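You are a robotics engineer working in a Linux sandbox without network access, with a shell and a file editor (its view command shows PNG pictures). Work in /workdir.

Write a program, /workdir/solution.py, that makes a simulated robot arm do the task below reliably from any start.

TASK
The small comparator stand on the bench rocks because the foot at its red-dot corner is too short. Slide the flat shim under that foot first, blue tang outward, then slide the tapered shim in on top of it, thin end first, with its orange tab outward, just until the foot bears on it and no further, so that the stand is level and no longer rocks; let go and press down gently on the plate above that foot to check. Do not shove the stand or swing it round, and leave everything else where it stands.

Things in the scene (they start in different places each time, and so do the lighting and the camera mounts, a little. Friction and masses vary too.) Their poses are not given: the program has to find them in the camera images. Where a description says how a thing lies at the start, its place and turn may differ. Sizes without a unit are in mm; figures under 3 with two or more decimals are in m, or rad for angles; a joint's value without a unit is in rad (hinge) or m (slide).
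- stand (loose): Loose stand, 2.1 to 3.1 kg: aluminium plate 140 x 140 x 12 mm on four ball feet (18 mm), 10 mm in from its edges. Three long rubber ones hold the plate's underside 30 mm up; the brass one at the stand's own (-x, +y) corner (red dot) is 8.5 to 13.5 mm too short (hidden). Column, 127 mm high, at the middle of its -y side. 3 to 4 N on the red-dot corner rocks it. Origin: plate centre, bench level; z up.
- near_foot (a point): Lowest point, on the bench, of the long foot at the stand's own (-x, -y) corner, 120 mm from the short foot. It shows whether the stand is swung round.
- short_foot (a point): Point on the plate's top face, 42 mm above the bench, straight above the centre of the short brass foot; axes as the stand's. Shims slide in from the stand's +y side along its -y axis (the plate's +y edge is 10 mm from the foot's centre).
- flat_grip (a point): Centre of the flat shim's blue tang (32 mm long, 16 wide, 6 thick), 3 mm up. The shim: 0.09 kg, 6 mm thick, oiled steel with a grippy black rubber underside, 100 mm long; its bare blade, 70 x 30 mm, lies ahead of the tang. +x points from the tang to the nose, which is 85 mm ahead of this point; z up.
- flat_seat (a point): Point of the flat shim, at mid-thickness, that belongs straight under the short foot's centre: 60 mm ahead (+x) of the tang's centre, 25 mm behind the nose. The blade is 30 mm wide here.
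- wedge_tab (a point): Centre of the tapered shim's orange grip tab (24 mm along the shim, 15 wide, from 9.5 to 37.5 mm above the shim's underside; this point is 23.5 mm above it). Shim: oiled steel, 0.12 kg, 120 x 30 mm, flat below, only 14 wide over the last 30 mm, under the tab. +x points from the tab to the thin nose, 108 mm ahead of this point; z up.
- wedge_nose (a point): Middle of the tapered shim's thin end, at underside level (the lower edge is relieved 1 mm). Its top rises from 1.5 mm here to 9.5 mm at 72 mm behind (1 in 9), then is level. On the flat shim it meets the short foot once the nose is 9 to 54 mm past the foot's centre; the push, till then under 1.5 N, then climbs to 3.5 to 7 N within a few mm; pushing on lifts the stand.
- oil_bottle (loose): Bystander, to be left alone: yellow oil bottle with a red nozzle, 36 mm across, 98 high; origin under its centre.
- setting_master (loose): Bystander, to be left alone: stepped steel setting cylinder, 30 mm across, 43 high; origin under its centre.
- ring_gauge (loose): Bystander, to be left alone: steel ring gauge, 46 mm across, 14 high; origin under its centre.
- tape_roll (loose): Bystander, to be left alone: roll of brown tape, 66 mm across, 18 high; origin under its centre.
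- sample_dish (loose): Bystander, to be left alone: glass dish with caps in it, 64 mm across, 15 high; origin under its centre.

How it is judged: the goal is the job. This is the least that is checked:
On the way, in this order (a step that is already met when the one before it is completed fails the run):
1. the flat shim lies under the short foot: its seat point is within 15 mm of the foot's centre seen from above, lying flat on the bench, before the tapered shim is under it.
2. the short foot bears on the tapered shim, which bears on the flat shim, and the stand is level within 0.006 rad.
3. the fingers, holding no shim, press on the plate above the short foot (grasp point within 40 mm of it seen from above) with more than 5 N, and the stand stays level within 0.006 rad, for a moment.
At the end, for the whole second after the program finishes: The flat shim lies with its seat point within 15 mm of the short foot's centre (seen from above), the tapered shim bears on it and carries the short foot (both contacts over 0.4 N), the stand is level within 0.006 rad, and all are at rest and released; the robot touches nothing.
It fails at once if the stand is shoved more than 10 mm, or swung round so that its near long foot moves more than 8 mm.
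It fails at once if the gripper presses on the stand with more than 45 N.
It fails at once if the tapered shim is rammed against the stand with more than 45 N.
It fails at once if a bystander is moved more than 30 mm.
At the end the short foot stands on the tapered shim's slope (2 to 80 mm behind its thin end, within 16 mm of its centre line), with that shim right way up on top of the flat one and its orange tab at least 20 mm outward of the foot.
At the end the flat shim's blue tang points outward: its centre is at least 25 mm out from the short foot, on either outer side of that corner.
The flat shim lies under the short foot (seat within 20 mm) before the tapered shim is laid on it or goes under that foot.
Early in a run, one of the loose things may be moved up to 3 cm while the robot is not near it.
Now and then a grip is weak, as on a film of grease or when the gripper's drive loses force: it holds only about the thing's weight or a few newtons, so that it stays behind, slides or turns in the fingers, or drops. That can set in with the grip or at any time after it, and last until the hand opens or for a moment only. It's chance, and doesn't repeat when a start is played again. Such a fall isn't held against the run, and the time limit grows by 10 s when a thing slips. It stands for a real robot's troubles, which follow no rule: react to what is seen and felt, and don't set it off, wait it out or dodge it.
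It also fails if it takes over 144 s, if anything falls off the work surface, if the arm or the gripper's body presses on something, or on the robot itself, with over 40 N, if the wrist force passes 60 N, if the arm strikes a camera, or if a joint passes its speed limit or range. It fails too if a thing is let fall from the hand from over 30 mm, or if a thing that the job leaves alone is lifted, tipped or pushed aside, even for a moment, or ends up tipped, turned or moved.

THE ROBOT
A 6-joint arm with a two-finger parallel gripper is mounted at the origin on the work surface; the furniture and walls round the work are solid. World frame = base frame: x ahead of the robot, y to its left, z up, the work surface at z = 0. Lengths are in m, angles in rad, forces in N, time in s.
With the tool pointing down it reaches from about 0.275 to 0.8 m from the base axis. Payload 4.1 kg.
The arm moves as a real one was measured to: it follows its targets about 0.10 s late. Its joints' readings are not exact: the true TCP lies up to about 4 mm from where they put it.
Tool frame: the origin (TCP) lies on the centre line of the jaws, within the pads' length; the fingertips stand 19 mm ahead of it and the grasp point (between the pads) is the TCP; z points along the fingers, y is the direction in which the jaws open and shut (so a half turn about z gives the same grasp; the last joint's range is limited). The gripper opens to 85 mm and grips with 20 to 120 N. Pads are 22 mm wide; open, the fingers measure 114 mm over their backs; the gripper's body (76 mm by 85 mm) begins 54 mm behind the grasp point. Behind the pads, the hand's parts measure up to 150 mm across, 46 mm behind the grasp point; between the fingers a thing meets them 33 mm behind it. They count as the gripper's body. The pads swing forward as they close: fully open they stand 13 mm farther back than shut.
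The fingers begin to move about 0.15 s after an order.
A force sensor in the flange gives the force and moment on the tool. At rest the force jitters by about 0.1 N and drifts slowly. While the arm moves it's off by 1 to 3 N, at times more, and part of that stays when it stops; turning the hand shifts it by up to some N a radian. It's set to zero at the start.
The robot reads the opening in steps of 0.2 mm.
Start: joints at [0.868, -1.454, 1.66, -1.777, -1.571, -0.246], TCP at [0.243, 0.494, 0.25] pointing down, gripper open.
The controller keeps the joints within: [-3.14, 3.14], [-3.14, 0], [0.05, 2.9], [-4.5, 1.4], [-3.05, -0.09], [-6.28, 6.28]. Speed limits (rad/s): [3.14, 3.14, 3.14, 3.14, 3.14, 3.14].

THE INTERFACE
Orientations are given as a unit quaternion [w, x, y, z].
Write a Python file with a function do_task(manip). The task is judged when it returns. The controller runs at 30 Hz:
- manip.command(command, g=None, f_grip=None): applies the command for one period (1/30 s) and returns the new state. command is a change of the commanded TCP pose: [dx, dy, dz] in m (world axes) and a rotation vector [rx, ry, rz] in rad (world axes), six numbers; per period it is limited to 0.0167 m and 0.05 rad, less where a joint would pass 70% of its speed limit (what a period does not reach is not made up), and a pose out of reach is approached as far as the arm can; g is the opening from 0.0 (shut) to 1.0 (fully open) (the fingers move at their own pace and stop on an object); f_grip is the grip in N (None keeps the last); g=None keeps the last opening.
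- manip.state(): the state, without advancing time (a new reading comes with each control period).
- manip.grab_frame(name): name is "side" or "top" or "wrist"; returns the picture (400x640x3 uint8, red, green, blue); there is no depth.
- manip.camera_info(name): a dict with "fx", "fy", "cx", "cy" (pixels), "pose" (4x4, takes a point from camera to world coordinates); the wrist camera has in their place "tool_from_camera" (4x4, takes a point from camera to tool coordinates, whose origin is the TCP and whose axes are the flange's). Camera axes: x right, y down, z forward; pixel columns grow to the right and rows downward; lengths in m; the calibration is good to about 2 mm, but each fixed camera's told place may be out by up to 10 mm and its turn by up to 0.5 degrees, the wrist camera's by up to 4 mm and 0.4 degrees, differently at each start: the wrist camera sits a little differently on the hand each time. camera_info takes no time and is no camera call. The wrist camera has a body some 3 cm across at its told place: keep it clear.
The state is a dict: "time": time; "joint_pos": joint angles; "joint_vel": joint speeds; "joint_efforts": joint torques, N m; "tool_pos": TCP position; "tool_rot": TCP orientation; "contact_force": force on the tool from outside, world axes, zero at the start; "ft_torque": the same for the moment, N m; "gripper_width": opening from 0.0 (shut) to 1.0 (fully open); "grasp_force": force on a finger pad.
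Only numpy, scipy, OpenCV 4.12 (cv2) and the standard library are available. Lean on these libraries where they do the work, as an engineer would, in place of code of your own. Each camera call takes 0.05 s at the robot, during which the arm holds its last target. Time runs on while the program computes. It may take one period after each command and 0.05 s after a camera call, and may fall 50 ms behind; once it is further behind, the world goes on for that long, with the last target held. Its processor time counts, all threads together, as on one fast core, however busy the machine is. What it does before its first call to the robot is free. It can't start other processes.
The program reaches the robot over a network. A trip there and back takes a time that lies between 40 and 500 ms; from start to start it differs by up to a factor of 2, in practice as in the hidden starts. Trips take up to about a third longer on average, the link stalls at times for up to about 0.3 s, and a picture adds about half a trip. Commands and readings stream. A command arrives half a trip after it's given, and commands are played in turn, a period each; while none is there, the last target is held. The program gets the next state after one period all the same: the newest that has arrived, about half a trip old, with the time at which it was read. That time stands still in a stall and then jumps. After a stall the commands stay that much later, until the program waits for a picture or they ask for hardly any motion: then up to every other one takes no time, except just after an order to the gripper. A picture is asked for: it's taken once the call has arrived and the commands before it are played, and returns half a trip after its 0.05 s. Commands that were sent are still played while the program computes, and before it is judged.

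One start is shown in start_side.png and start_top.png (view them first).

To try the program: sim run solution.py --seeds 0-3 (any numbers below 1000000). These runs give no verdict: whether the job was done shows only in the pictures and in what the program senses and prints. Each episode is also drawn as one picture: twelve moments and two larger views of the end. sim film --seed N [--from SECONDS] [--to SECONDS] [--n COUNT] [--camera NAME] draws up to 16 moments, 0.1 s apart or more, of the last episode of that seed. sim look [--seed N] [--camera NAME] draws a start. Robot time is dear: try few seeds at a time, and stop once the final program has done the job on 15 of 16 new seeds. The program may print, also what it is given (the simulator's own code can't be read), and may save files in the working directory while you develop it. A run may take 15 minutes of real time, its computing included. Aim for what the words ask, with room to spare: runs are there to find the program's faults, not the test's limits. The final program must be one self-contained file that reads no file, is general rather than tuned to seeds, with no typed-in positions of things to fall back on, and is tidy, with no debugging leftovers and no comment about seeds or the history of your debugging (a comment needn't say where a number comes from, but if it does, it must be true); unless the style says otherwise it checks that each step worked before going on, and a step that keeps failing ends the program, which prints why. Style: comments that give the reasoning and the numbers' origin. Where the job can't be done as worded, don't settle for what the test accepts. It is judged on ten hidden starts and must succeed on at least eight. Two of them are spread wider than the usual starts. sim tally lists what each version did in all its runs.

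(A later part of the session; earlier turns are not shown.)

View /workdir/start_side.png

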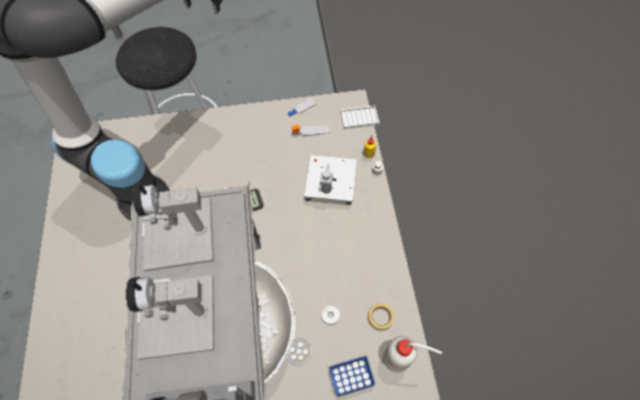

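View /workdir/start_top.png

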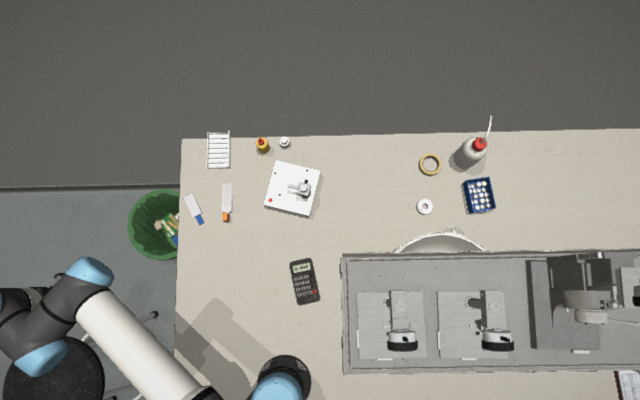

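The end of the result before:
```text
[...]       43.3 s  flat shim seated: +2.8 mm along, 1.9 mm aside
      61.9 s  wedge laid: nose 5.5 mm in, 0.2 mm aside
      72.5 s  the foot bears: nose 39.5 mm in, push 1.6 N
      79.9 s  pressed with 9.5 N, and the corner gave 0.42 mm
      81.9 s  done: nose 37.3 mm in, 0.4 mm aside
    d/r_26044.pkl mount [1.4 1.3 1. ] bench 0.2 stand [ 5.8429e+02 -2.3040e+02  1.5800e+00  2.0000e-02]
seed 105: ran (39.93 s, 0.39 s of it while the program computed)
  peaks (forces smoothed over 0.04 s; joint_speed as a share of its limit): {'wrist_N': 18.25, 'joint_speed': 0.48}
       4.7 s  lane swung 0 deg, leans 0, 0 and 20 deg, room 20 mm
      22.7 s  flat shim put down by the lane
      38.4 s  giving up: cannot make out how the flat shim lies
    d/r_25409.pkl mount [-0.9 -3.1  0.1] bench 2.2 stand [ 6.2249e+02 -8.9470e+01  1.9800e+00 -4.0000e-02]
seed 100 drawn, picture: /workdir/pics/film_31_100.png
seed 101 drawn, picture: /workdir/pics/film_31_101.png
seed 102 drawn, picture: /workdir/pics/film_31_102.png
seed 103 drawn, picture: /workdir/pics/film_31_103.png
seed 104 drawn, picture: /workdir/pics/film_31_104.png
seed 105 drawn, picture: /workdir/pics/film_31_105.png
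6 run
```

```bash
cd /workdir && cat -n solution.py | sed -n 1,480p
```

```bash
cd /workdir && cat -n solution.py | sed -n 481,1000p
```

```bash
cd /workdir && cat mkdev.sh show.py rp.py; ls; sim tally
```

```text
     1	"""Shim the short foot of the comparator stand.
     2	
     3	1. Find the stand, the shims and the bystanders (top camera, then the wrist camera).
     4	2. Choose the lane along which the shims go in, and how far the hand leans back along it.
     5	3. Put the flat shim down in the lane, look, grip it again and slide it under the foot.
     6	4. Lay the wedge on the flat shim and let go, so that it finds its own level; then push its tab
     7	   with the shut fingertips until the push says that the foot bears.
     8	5. Press on the plate above the foot and feel that it does not give.
     9	
    10	Lengths are in mm, angles in rad, forces in N. A hand pose is [x, y, z, yaw, lean]: the tool's
    11	x axis (the camera's side) heads along yaw, and the wrist leans back from there by lean.
    12	A shim's pose is [x, y, z, yaw] of its underside below the middle of its handle.
    13	"""
    14	from collections import namedtuple
    15	
    16	import cv2
    17	import numpy as np
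    18	from scipy.optimize import least_squares
    19	from scipy.spatial.transform import Rotation
    20	
    21	RATE = 30.0
    22	DEG = np.pi / 180
    23	
    24	# The stand, in its own frame. The dot's and the holes' places were read off rectified pictures.
    25	PLATE_TOP = 42.0
    26	FOOT = np.array([-60.0, 60.0])
    27	MARKS = np.array([[-52.0, 52.0], [-30.0, 30.0], [30.0, 60.0], [60.0, -30.0]])  # red dot, 3 holes
    28	
    29	# The hand. A pad's end face is 22 mm long and, with the jaws nearly shut, 19 mm ahead of the TCP.
    30	TIP, HALF_PAD = 19.0, 11.0
    31	SENSOR_TO_TIP = 0.27  # m; from the moment and force of a touch on the bench
    32	JAW_GAP = 32.0       # opening for either handle: 8 mm of play on each side
    33	GRIP = 40.0          # holds a shim level by its handle; much more splays the pads onto the bench
    34	LEANS = np.array([0, 10, 20, 30, 38, 45, 52, 58]) * DEG  # beyond this the body nears the bench
    35	LIFT = 14.0          # a shim is carried this low where it can be, so that a slip does no harm
    36	ROOM = 12.0          # clearance that counts as ample
    37	
    38	
    39	class Failure(Exception):
    40	    """A step that cannot be done, with the reason."""
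    41	
    42	
    43	def unit(yaw):
    44	    return np.array([np.cos(yaw), np.sin(yaw)])
    45	
    46	
    47	def wrap(angle):
    48	    return (angle + np.pi) % (2 * np.pi) - np.pi
    49	
    50	
    51	def place(points, pose):
    52	    """Points (..., 3) of a thing that lies at pose [x, y, z, yaw], in the world."""
    53	    c, s = unit(pose[3])
    54	    return points @ np.array([[c, s, 0], [-s, c, 0], [0, 0, 1]]) + pose[:3]
    55	
    56	
    57	def tool_axes(poses):
    58	    """Rotation matrices of hand poses (..., 5)."""
    59	    c, s = np.cos(poses[..., 3]), np.sin(poses[..., 3])
    60	    cl, sl = np.cos(poses[..., 4]), np.sin(poses[..., 4])
    61	    return np.stack([np.stack([c * cl, s * cl, sl], -1), np.stack([s, -c, 0 * c], -1),
    62	                     np.stack([c * sl, s * sl, -cl], -1)], -1)
    63	
    64	
    65	def raised(pose, height):
    66	    return pose + [0, 0, height, 0, 0]
    67	
    68	
    69	def advanced(pose, distance):
    70	    return pose + np.r_[distance * unit(pose[3]), 0, 0, 0]
    71	
    72	
    73	def hand_by_pad(point, yaw, lean, pad_x):
    74	    """Hand pose that puts the spot pad_x of the pads' end face on a point."""
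    75	    pose = np.r_[point, yaw, lean]
    76	    pose[:3] -= tool_axes(pose) @ [pad_x, 0, TIP]
    77	    return pose
    78	
    79	
    80	class Shim:
    81	    """A shim's shape, and where it was last seen."""
    82	
    83	    def __init__(self, name, colour, handle, rounding, blade_x, blade_top):
    84	        self.name, self.colour, self.rounding = name, colour, rounding
    85	        self.half_length, self.half_width, self.handle_bottom, self.handle_top = handle
    86	        self.blade_x, self.blade_top = blade_x, blade_top
    87	        self.nose = blade_x[-1]
    88	        self.handle_z = (self.handle_bottom + self.handle_top) / 2
    89	        hx, hy = self.half_length - rounding, self.half_width - rounding
    90	        self.handle_core = np.array([[x, y, z] for x in (-hx, hx) for y in (-hy, hy) for z in
    91	                                     (self.handle_bottom + rounding, self.handle_top - rounding)])
    92	        self.outline = np.array([[x, y, 3.0] for x in np.linspace(blade_x[0], self.nose - 3, 8)
    93	                                 for y in (-12, 12)] + [[3 - self.half_length, y, 3] for y in (-5, 5)])
    94	        self.pose = None
    95	
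    96	    def grip(self, pose, lean):
    97	        """Hand pose for gripping the shim at pose."""
    98	        if self.handle_bottom > 0:  # the tab: its middle, a little high to keep the tips off the bench
    99	            return np.r_[pose[:2], pose[2] + self.handle_z + 4, pose[3], lean]
   100	        # The tang: the pads' lower corner 0.8 mm above the bench, their upper one clear of the blade.
   101	        along = -14 + 10 * min(1, lean / (35 * DEG))
   102	        corner = np.r_[pose[:2] + along * unit(pose[3]), pose[2] + 0.8]
   103	        return hand_by_pad(corner, pose[3], lean, -HALF_PAD)
   104	
   105	    def held(self, lean):
   106	        """The outline in the tool frame when the shim is gripped with this lean."""
   107	        hand = self.grip(np.zeros(4), lean)
   108	        return (self.outline - hand[:3]) @ tool_axes(hand)
   109	
   110	    def solids(self):
   111	        middle = place(np.array([(self.nose - self.half_length) / 2, 0, 0]), self.pose)
   112	        top = self.pose[2]
   113	        return [solid(middle, self.pose[3], (self.nose + self.half_length) / 2, 15, top + max(self.blade_top)),
   114	                solid(self.pose, self.pose[3], self.half_length, self.half_width, top + self.handle_top)]
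   115	
   116	
   117	# ---------------------------------------------------------------------------------- clearance
   118	
   119	def solid(centre, yaw, half_x, half_y, top, radius=0.0):
   120	    """An upright block standing on the bench, grown sideways by radius (so also a cylinder)."""
   121	    return [centre[0], centre[1], yaw, half_x, half_y, top, radius]
   122	
   123	
   124	def block(x0, x1, y0, y1, top, margin):
   125	    return solid([(x0 + x1) / 2, (y0 + y1) / 2], 0, (x1 - x0) / 2, (y1 - y0) / 2, top + margin, margin)
   126	
   127	
   128	# Keep-out zones for the fixed furniture, triangulated from the cameras, with a safety margin. The
   129	# riser on the robot's right is as high as the wrist, which is why the hand has to lean.
   130	FURNITURE = [block(65, 335, -1200, -158, 280, 12),   # riser
   131	             block(325, 346, -1200, -160, 302, 12),  # its lip
   132	             block(110, 270, -1200, -188, 310, 12),  # base plates of the gauges on it
   133	             block(120, 260, -1200, -235, 480, 12),  # those gauges
   134	             block(745, 900, -1200, 1200, 2000, 12),  # back wall
   135	             block(627, 744, 164, 233, 17, 3),       # rack
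   136	             solid([287, -56], 0.2, 62, 31, 20, 3),  # calculator
   137	             solid([0, 0], 0, 0, 0, 240, 85)]        # the robot's own base
   138	BENCH_LEFT, BENCH_BACK = 305.0, 715.0  # the bench's edges, likewise
   139	
   140	
   141	def distances(points, solids):
   142	    """Signed distance of points (..., 3) from the nearest of the solids."""
   143	    cx, cy, yaw, hx, hy, top, radius = np.array(solids, np.float32).T
   144	    points = points.astype(np.float32)
   145	    dx, dy = points[..., 0, None] - cx, points[..., 1, None] - cy
   146	    qx = np.abs(dx * np.cos(yaw) + dy * np.sin(yaw)) - hx
   147	    qy = np.abs(dy * np.cos(yaw) - dx * np.sin(yaw)) - hy
   148	
   149	    def outside(a, b):
   150	        return np.sqrt(np.maximum(a, 0) ** 2 + np.maximum(b, 0) ** 2) + np.minimum(np.maximum(a, b), 0)
   151	    return outside(outside(qx, qy) - radius, points[..., 2, None] - top).min(-1)
   152	
   153	
   154	def hand_spheres(gap):
   155	    """Spheres [x, y, z, r] in the tool frame that fill the hand; the first is the camera."""
   156	    spheres = [[66, -10, -124, 26], [45, 0, -138, 20]]
   157	    y = gap / 2
   158	    knuckle = np.array([55 + gap * 0.08, -71 - gap * 0.26])  # outer joint of a finger's linkage
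   159	    for side in (-1, 1):
   160	        for x in (-1, 1):
   161	            spheres += [[6 * x, side * (y + 4), 14, 5], [5 * x, side * (y + 7), 0, 7],
   162	                        [5 * x, side * (y + 8), -15, 8], [10 * x, side * (y + 9), -30, 10],
   163	                        [11 * x, side * (13 + y / 2), -52, 9]]
   164	            spheres += [[5 * x, side * ky, kz, 10] for ky, kz in np.linspace([y + 24, -35], knuckle, 4)]
   165	    spheres += [[26 * np.cos(a), 31 * np.sin(a), z, 13] for a in np.arange(8) * np.pi / 4 for z in (-66, -90)]
   166	    return np.array(spheres + [[0, 0, z, 45] for z in (-115, -150, -190, -225)], float)
   167	
   168	
   169	Arm = namedtuple("Arm", "centres angles reach")
   170	
   171	
   172	def arm_at(poses):
   173	    """For each hand pose: spheres of 42 mm radius along wrist and forearm, and joints 1 to 4.
   174	
   175	    The link lengths are a UR5e's; they reproduce the TCP from the joint readings.
   176	    """
   177	    axis = tool_axes(poses)[..., 2]
   178	    wrist3 = poses[:, :3] - 254.3 * axis
   179	    radius = np.maximum(np.hypot(wrist3[:, 0], wrist3[:, 1]), 140)
   180	    pan = np.arctan2(wrist3[:, 1], wrist3[:, 0]) - np.arcsin(133.3 / radius)
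   181	    ahead = np.stack([np.cos(pan), np.sin(pan), 0 * pan], -1)
   182	    left = np.cross([0, 0, 1], ahead)
   183	    link = np.cross(axis, left)
   184	    wrist2 = wrist3 - 99.7 * link / np.linalg.norm(link, axis=1, keepdims=True)
   185	    wrist1 = wrist2 - 133.3 * left
   186	    out, up = (wrist1 * ahead).sum(1), wrist1[:, 2] - 162.5
   187	    stretch = np.hypot(out, up)
   188	    lift = np.arctan2(up, out) + np.arccos(np.clip((425 ** 2 + stretch ** 2 - 392.2 ** 2) / (850 * stretch), -1, 1))
   189	    elbow = 425 * np.cos(lift)[:, None] * ahead + (162.5 + 425 * np.sin(lift))[:, None] * [0, 0, 1]
   190	    forearm = np.arctan2(up - 425 * np.sin(lift), out - 425 * np.cos(lift))
   191	    centres = np.concatenate([np.linspace(wrist1, elbow, 12, axis=1)[:, 1:],
   192	                              np.linspace(wrist1 - 15 * left, wrist2, 5, axis=1),
   193	                              np.linspace(wrist2, wrist3, 3, axis=1)[:, 1:]], 1)
   194	    angles = np.c_[pan, lift, lift - forearm, np.arctan2(link[:, 2], (link * ahead).sum(1)) - forearm]
   195	    # Reach to spare: the wrist must not fold onto the shoulder, nor the elbow straighten.
   196	    return Arm(centres, angles, np.minimum(out - 175, 790 - stretch))
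   197	
   198	
   199	def clearance(poses, gap, things, load=None):
   200	    """Least room round robot and load (points in the tool frame), for each hand pose."""
   201	    poses = np.atleast_2d(poses)
   202	    spheres = hand_spheres(gap)
   203	    if load is not None:
   204	        spheres = np.vstack([spheres, np.c_[load, np.full(len(load), 3.0)]])
   205	    centres = spheres[:, :3] @ tool_axes(poses).transpose(0, 2, 1) + poses[:, None, :3]
   206	    arm = arm_at(poses)
   207	    return np.min([(distances(centres, list(things) + FURNITURE) - spheres[:, 3]).min(1),
   208	                   distances(arm.centres, FURNITURE).min(1) - 42, arm.reach,
   209	                   np.linalg.norm(arm.centres - centres[:, :1], axis=2).min(1) - 42 - spheres[0, 3]], 0)
   210	
   211	
   212	def span(change):
   213	    """About how far a change of hand pose moves the hand's or a held shim's outer parts."""
   214	    return np.linalg.norm(change[..., :3], axis=-1) + 100 * np.abs(change[..., 3:]).sum(-1)
   215	
   216	
   217	def sweep(waypoints):
   218	    """Poses along a path, 15 mm apart."""
   219	    return np.vstack([np.linspace(a, b, 2 + int(span(b - a) / 15)) for a, b in zip(waypoints, waypoints[1:])])
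   220	
   221	
   222	# ------------------------------------------------------------------------------------- vision
   223	
   224	Blob = namedtuple("Blob", "centre pixels area")
   225	Sighting = namedtuple("Sighting", "pose error unhidden")  # error: the handle outline's misfit in mm
   226	# OpenCV hue range and least saturation; both hold in shadow too.
   227	COLOURS = {"blue": (100, 120, 95), "orange": (5, 20, 115), "red": (-8, 5, 95), "yellow": (19, 32, 115),
   228	           "warm": (-8, 32, 105)}
   229	
   230	
   231	class View:
   232	    """A picture together with its camera's geometry."""
   233	
   234	    def __init__(self, image, info, pose):
   235	        self.image, self.axes, self.eye = image, pose[:3, :3], pose[:3, 3]
   236	        self.focal = np.array([info["fx"], info["fy"]])
   237	        self.centre = np.array([info["cx"], info["cy"]])
   238	        smooth = cv2.GaussianBlur(image, (0, 0), 0.7)
   239	        self.hsv = cv2.cvtColor(smooth, cv2.COLOR_RGB2HSV)
   240	        self.grey = cv2.cvtColor(smooth, cv2.COLOR_RGB2GRAY).astype(np.float32)
   241	        self.log = cv2.log(smooth.astype(np.float32) + 10)  # contrast, whatever the light
   242	
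   243	    def project(self, points):
   244	        local = (points - self.eye) @ self.axes
   245	        return local[..., :2] / local[..., 2:] * self.focal + self.centre
   246	
   247	    def at_height(self, pixels, z):
   248	        slopes = (np.asarray(pixels) - self.centre) / self.focal
   249	        rays = np.concatenate([slopes, np.ones_like(slopes[..., :1])], -1) @ self.axes.T
   250	        return self.eye + rays * (z - self.eye[2]) / rays[..., 2:]
   251	
   252	    def scale(self, point):
   253	        """Pixels per mm at a point."""
   254	        return self.focal[0] / ((point - self.eye) @ self.axes[:, 2])
   255	
   256	    def sample(self, picture, points):
   257	        uv = self.project(points).astype(np.float32).reshape(len(points), -1, 2)
   258	        values = cv2.remap(picture, uv, None, cv2.INTER_LINEAR, borderMode=cv2.BORDER_REPLICATE)
   259	        return values.reshape(points.shape[:-1] + picture.shape[2:])
   260	
   261	    def mask(self, colour):
   262	        low, high, saturation = COLOURS[colour]
   263	        hue = (self.hsv[..., 0].astype(np.int16) - low) % 180
   264	        return (hue < high - low) & (self.hsv[..., 1] > saturation) & (self.hsv[..., 2] > 38)
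   265	
   266	    def blobs(self, mask, least=4):
   267	        count, labels, stats, centres = cv2.connectedComponentsWithStats(mask.astype(np.uint8))
   268	        found = []
   269	        for k in np.flatnonzero(stats[1:count, 4] >= least) + 1:
   270	            x, y, w, h, area = stats[k]
   271	            found.append(Blob(centres[k], np.argwhere(labels[y:y + h, x:x + w] == k)[:, ::-1] + [x, y], area))
   272	        return found
   273	
   274	    def whole(self, blob):
   275	        return blob.pixels.min() > 1 and (blob.pixels.max(0) < np.array(self.grey.shape[::-1]) - 2).all()
   276	
   277	    def clear_of_fingers(self, blob):
   278	        """The fingers are black, much darker than any shadow."""
   279	        return (self.hsv[box(blob, 4)][..., 2] < 30).sum() < 6
   280	
   281	
   282	def box(blob, margin):
   283	    """Index of the picture's part that holds a blob."""
   284	    low, high = np.maximum(blob.pixels.min(0) - margin, 0), blob.pixels.max(0) + margin + 1
   285	    return np.s_[low[1]:high[1], low[0]:high[0]]
   286	
   287	
   288	def in_reach(point):
   289	    return 275 < np.hypot(*point[:2]) < 800 and point[0] > 250 and abs(point[1]) < 400
   290	
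   291	
   292	def blade_direction(view, shim, origin, yaws, slack, length):
   293	    """The yaw at which straight edges lie best along the blade's sides, up to length, and how well."""
   294	    pitch = max(0.5, 0.7 / view.scale(origin))
   295	    across = np.arange(-np.ceil(slack / pitch) - 1, np.ceil(slack / pitch) + 2) * pitch
   296	    x, side, offset = np.meshgrid(np.linspace(shim.blade_x[0] + 3, length - 3, 16), (-1, 1), across, indexing="ij")
   297	    local = np.stack([x, side * (15 + offset), np.interp(x, shim.blade_x, shim.blade_top)], -1)
   298	    values = view.sample(view.log, np.array([place(local, np.r_[origin, yaw]) for yaw in yaws]))
   299	    steps = values[:, :, :, 2:] - values[:, :, :, :-2]
   300	    steps /= np.sqrt(np.linalg.norm(steps, axis=-1, keepdims=True) + 0.03)  # tames hard shadows
   301	    scores = np.sqrt(np.linalg.norm(steps.mean(1), axis=-1).max(-1).prod(-1))  # both sides must show
   302	    return yaws[scores.argmax()], scores.max()
   303	
   304	
   305	FAN = np.array([unit(a) for a in np.arange(16) * np.pi / 8]).T
   306	
   307	
   308	def handle_misfit(view, shim, blob, pose):
   309	    """How far the blob's extent differs from the handle's in 16 directions, in mm.
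   310	
   311	    The mean is taken out, since the colour threshold moves the whole outline in or out.
   312	    """
   313	    core = place(shim.handle_core, pose)
   314	    misfit = ((blob.pixels @ FAN).max(0) - (view.project(core) @ FAN).max(0)) / view.scale(core.mean(0))
   315	    return misfit - misfit.mean()
   316	
   317	
   318	def handle_blobs(view, shim, z):
   319	    """Patches of a handle's colour and size, each with its place."""
   320	    yellow = view.mask("yellow")
   321	    for blob in view.blobs(view.mask(shim.colour), 10):
   322	        centre = view.at_height(blob.centre, z + shim.handle_z)
   323	        size = blob.area / view.scale(centre) ** 2 / (4 * shim.half_length * shim.half_width)
   324	        if in_reach(centre) and 0.4 < size < 3.5 and view.whole(blob):
   325	            # A handle has bare bench or steel round it, unlike the bottle's neck or the litter in the bin.
   326	            ring = centre + np.c_[np.vstack([FAN.T * 25, FAN.T * 35]), np.zeros(32)]
   327	            if np.mean(view.sample(view.hsv, ring[None])[..., 1] > 85) < 0.4 and \
   328	                    yellow[box(blob, 3)].sum() < 0.6 * blob.area:
   329	                yield blob, centre
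   330	
   331	
   332	def find_shim(view, shim, z, within=None, plate=None):
   333	    """A Sighting of a shim whose underside is at height z, or None.
   334	
   335	    The coloured handle gives the place, the blade's edges the direction. It is sought within
   336	    the given distance of where it was; if plate hides some of its blade there, it must still
   337	    point that way, as the stub alone cannot tell front from back.
   338	    """
   339	    length = shim.nose
   340	    if plate is not None:
   341	        xs = np.arange(38.0, shim.nose)
   342	        sight = view.at_height(view.project(place(np.c_[xs, 0 * xs, 0 * xs + 6], shim.pose)), 36.0)
   343	        hidden = distances(sight, [plate]) < 5
   344	        length = xs[hidden.argmax()] if hidden.any() else length
   345	    best, best_score = None, 0.0
   346	    for blob, centre in handle_blobs(view, shim, z):
   347	        moved = 0 if within is None else np.linalg.norm(centre[:2] - shim.pose[:2])
   348	        if within is not None and moved > within:
   349	            continue
   350	        pose = np.r_[centre[:2], z, 0.0]
   351	        if length < shim.nose and moved < 25:
   352	            yaws = shim.pose[3] + np.arange(-45, 46, 3) * DEG
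   353	        else:
   354	            yaws, length = np.arange(-180, 180, 3) * DEG, shim.nose
   355	            yaws = yaws[centre[1] + 70 * np.sin(yaws) < max(BENCH_LEFT + 25, centre[1] + 20)]  # on the bench
   356	        errors = np.array([np.std(handle_misfit(view, shim, blob, np.r_[pose[:3], yaw])) for yaw in yaws])
   357	        yaws = yaws[errors < errors.min() + 0.6 / view.scale(centre) + 0.4]
   358	        pose[3], score = blade_direction(view, shim, pose[:3], yaws, 3.0, length)
   359	        for spread in (6 * DEG, 2 * DEG):
   360	            fit = least_squares(lambda p: handle_misfit(view, shim, blob, np.r_[p, pose[2:]]), pose[:2],
   361	                                loss="soft_l1", f_scale=0.5, max_nfev=10)
   362	            pose[:2] = fit.x
   363	            pose[3], score = blade_direction(view, shim, pose[:3], pose[3] + np.linspace(-spread, spread, 17), 2.0, length)
   364	        error = np.sqrt(np.mean(fit.fun ** 2))
   365	        score /= (1 + error ** 2 / 2) * (1 + max(0, centre[1] - BENCH_LEFT) / 10)
   366	        if score > best_score:
   367	            best, best_score = Sighting(np.r_[pose[:3], wrap(pose[3])], error, view.clear_of_fingers(blob)), score
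   368	    return best
   369	
   370	
   371	def find_dot(view):
   372	    """The red dot: a small red spot in bright, colourless surroundings."""
   373	    best, best_score = None, 0.0
   374	    ring = np.c_[FAN.T * 13, np.zeros(16)]
   375	    for blob in view.blobs(view.mask("red"), 2):
   376	        centre = view.at_height(blob.centre, PLATE_TOP)
   377	        if in_reach(centre) and blob.area < 250 * view.scale(centre) ** 2:
   378	            around = view.sample(view.hsv, (centre + ring)[None])[0].astype(float)
   379	            score = np.percentile(around[:, 2] - 2 * around[:, 1], 25)
   380	            if score > best_score:
   381	                best, best_score = centre, score
   382	    return best
   383	
   384	
   385	def find_stand(view, z):
   386	    """The stand's pose from the red dot and at least two of the three holes, or None."""
   387	    closed = cv2.morphologyEx(view.grey, cv2.MORPH_CLOSE, np.ones((21, 21), np.uint8))
   388	    holes = []
   389	    for darkness in (0.62, 0.45, 0.3):  # the lower levels part a hole from a shadow that touches it
   390	        for blob in view.blobs(view.grey < darkness * closed, 5):
   391	            size = blob.area / view.scale(view.at_height(blob.centre, z + PLATE_TOP)) ** 2
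   392	            if 10 < size < 48 and view.whole(blob) and all(np.hypot(*(blob.centre - h)) > 4 for h in holes):
   393	                holes.append(blob.centre)  # a hole is 34 mm2
   394	    if len(holes) < 2:
   395	        return None
   396	    hole_places = view.at_height(np.array(holes), z + PLATE_TOP)[:, :2]
   397	    marks, spokes = np.c_[MARKS, np.full(4, PLATE_TOP)], MARKS[1:3] - MARKS[0]
   398	    best, best_rank = None, (0, 0)
   399	    for blob in view.blobs(view.mask("red"), 12):
   400	        dot = view.at_height(blob.centre, z + PLATE_TOP)
   401	        if not (50 < blob.area / view.scale(dot) ** 2 < 170 and view.whole(blob)):  # it is 113 mm2
   402	            continue
   403	        # Any spot at a hole's distance from the dot suggests a turn; the other holes must bear it out.
   404	        turns = [np.arctan2(offset[1], offset[0]) - np.arctan2(spoke[1], spoke[0])
   405	                 for offset in hole_places - dot[:2] for spoke in spokes
   406	                 if abs(np.linalg.norm(offset) - np.linalg.norm(spoke)) < 3]
   407	        for turn in turns:
   408	            pose = np.array([0, 0, z, turn])
   409	            pose[:2] = (dot - place(marks[0], pose))[:2]
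   410	            gaps = np.linalg.norm(place(marks[1:], pose)[:, None, :2] - hole_places, axis=2)
   411	            seen = np.flatnonzero(gaps.min(1) < 6)
   412	            if len(seen) < 2:
   413	                continue
   414	            pixels = np.array([blob.centre] + [holes[gaps[k].argmin()] for k in seen])
   415	            model = marks[np.r_[0, seen + 1]]
   416	            fit = least_squares(lambda p: (view.project(place(model, p)) - pixels).ravel(), pose,
   417	                                x_scale=[1, 1, 1, 0.01])
   418	            rank = (len(seen), -fit.cost)
   419	            if np.abs(fit.fun).max() < 1.2 and abs(fit.x[2] - z) < 10 and rank > best_rank:
   420	                best, best_rank = np.r_[fit.x[:3], wrap(fit.x[3])], rank
   421	    return best
   422	
   423	
   424	def find_bottle(view, near=None):
   425	    """The oil bottle's axis, if all of it shows: a solid, mainly yellow patch (the tape is a ring)."""
   426	    yellow = view.mask("yellow")
   427	    for blob in sorted(view.blobs(view.mask("warm"), 20), key=lambda b: -b.area):
   428	        centre = view.at_height(blob.centre, 38.0)  # the middle of its silhouette
   429	        if 750 < blob.area / view.scale(centre) ** 2 < 4000 and in_reach(centre) and view.whole(blob):
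   430	            filled = blob.area / cv2.contourArea(cv2.convexHull(blob.pixels.astype(np.int32)))
   431	            if filled > 0.8 and yellow[tuple(blob.pixels.T[::-1])].mean() > 0.35 and view.clear_of_fingers(blob) and \
   432	                    (near is None or np.linalg.norm(centre[:2] - near) < 60):
   433	                return centre[:2]
   434	    return None
   435	
   436	
   437	def grid(low, high, step):
   438	    """Points on the bench that cover a rectangle."""
   439	    x, y = np.meshgrid(np.arange(low[0], min(high[0], BENCH_BACK), step),
   440	                       np.arange(low[1], min(high[1], BENCH_LEFT - 10), step))
   441	    return np.c_[x.ravel(), y.ravel(), np.zeros(x.size)]
   442	
   443	
   444	def find_master(view, spots, known, least_contrast):
   445	    """The setting master: the one small disc that is brighter than the bench on nearly all sides."""
   446	    spots = spots[distances(spots, known) > 12]
   447	    pixels = view.project(spots + [0, 0, 43])
   448	    spots = spots[((pixels > 15) & (pixels < np.array(view.grey.shape[::-1]) - 15)).all(1)]
   449	    if len(spots) == 0:
   450	        return None
   451	    top = np.log(view.sample(view.grey, spots[:, None] + np.c_[FAN.T * 6, np.full(16, 43)]) + 10)
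   452	    around = np.log(view.sample(view.grey, spots[:, None] + np.c_[FAN.T * 27, np.full(16, 20)]) + 10)
   453	    top, around = np.sort(top), np.sort(around)
   454	    bench = np.median(around[:, 8])
   455	    contrast = top[:, 3] - np.maximum(around[:, 12], bench - 0.05)
   456	    contrast[around[:, 2] < np.log(45)] = 0  # at the black fingers
   457	    if contrast.max() < least_contrast:
   458	        return None
   459	    close = np.linalg.norm(spots - spots[contrast.argmax()], axis=1) < 15
   460	    return spots[close & (contrast > 0.7 * contrast.max()), :2].mean(0)
   461	
   462	
   463	def find_clutter(view, spots, known):
   464	    """Solids for the low bystanders: steel and glass are brighter than the lit bench, tape is coloured."""
   465	    lit = np.percentile(view.sample(view.grey, spots[distances(spots, known) > 10, None]), 85)
   466	    opened = cv2.morphologyEx(view.grey, cv2.MORPH_OPEN, np.ones((21, 21), np.uint8))
   467	    mask = ((view.grey > 1.12 * opened) & (view.grey > 1.07 * lit)) | view.mask("warm")
   468	    found = []
   469	    for blob in view.blobs(cv2.morphologyEx(mask.astype(np.uint8), cv2.MORPH_CLOSE, np.ones((3, 3))), 30):
   470	        points = view.at_height(blob.pixels, 15.0) * [1, 1, 0]
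   471	        points = points[((points >= spots.min(0)) & (points <= spots.max(0))).all(1)]
   472	        clear = points[distances(points, known) > 12]
   473	        if len(clear) >= max(30, len(points) / 3):
   474	            centre, size, angle = cv2.minAreaRect(clear[:, :2].astype(np.float32))
   475	            found.append(solid(centre, angle * DEG, size[0] / 2, size[1] / 2, 20, 4))
   476	    return found
   477	
   478	
   479	def mount_correction(image, info, mount):
   480	    """Shift of the wrist camera on the hand, from where the open fingertips show in its picture."""
```

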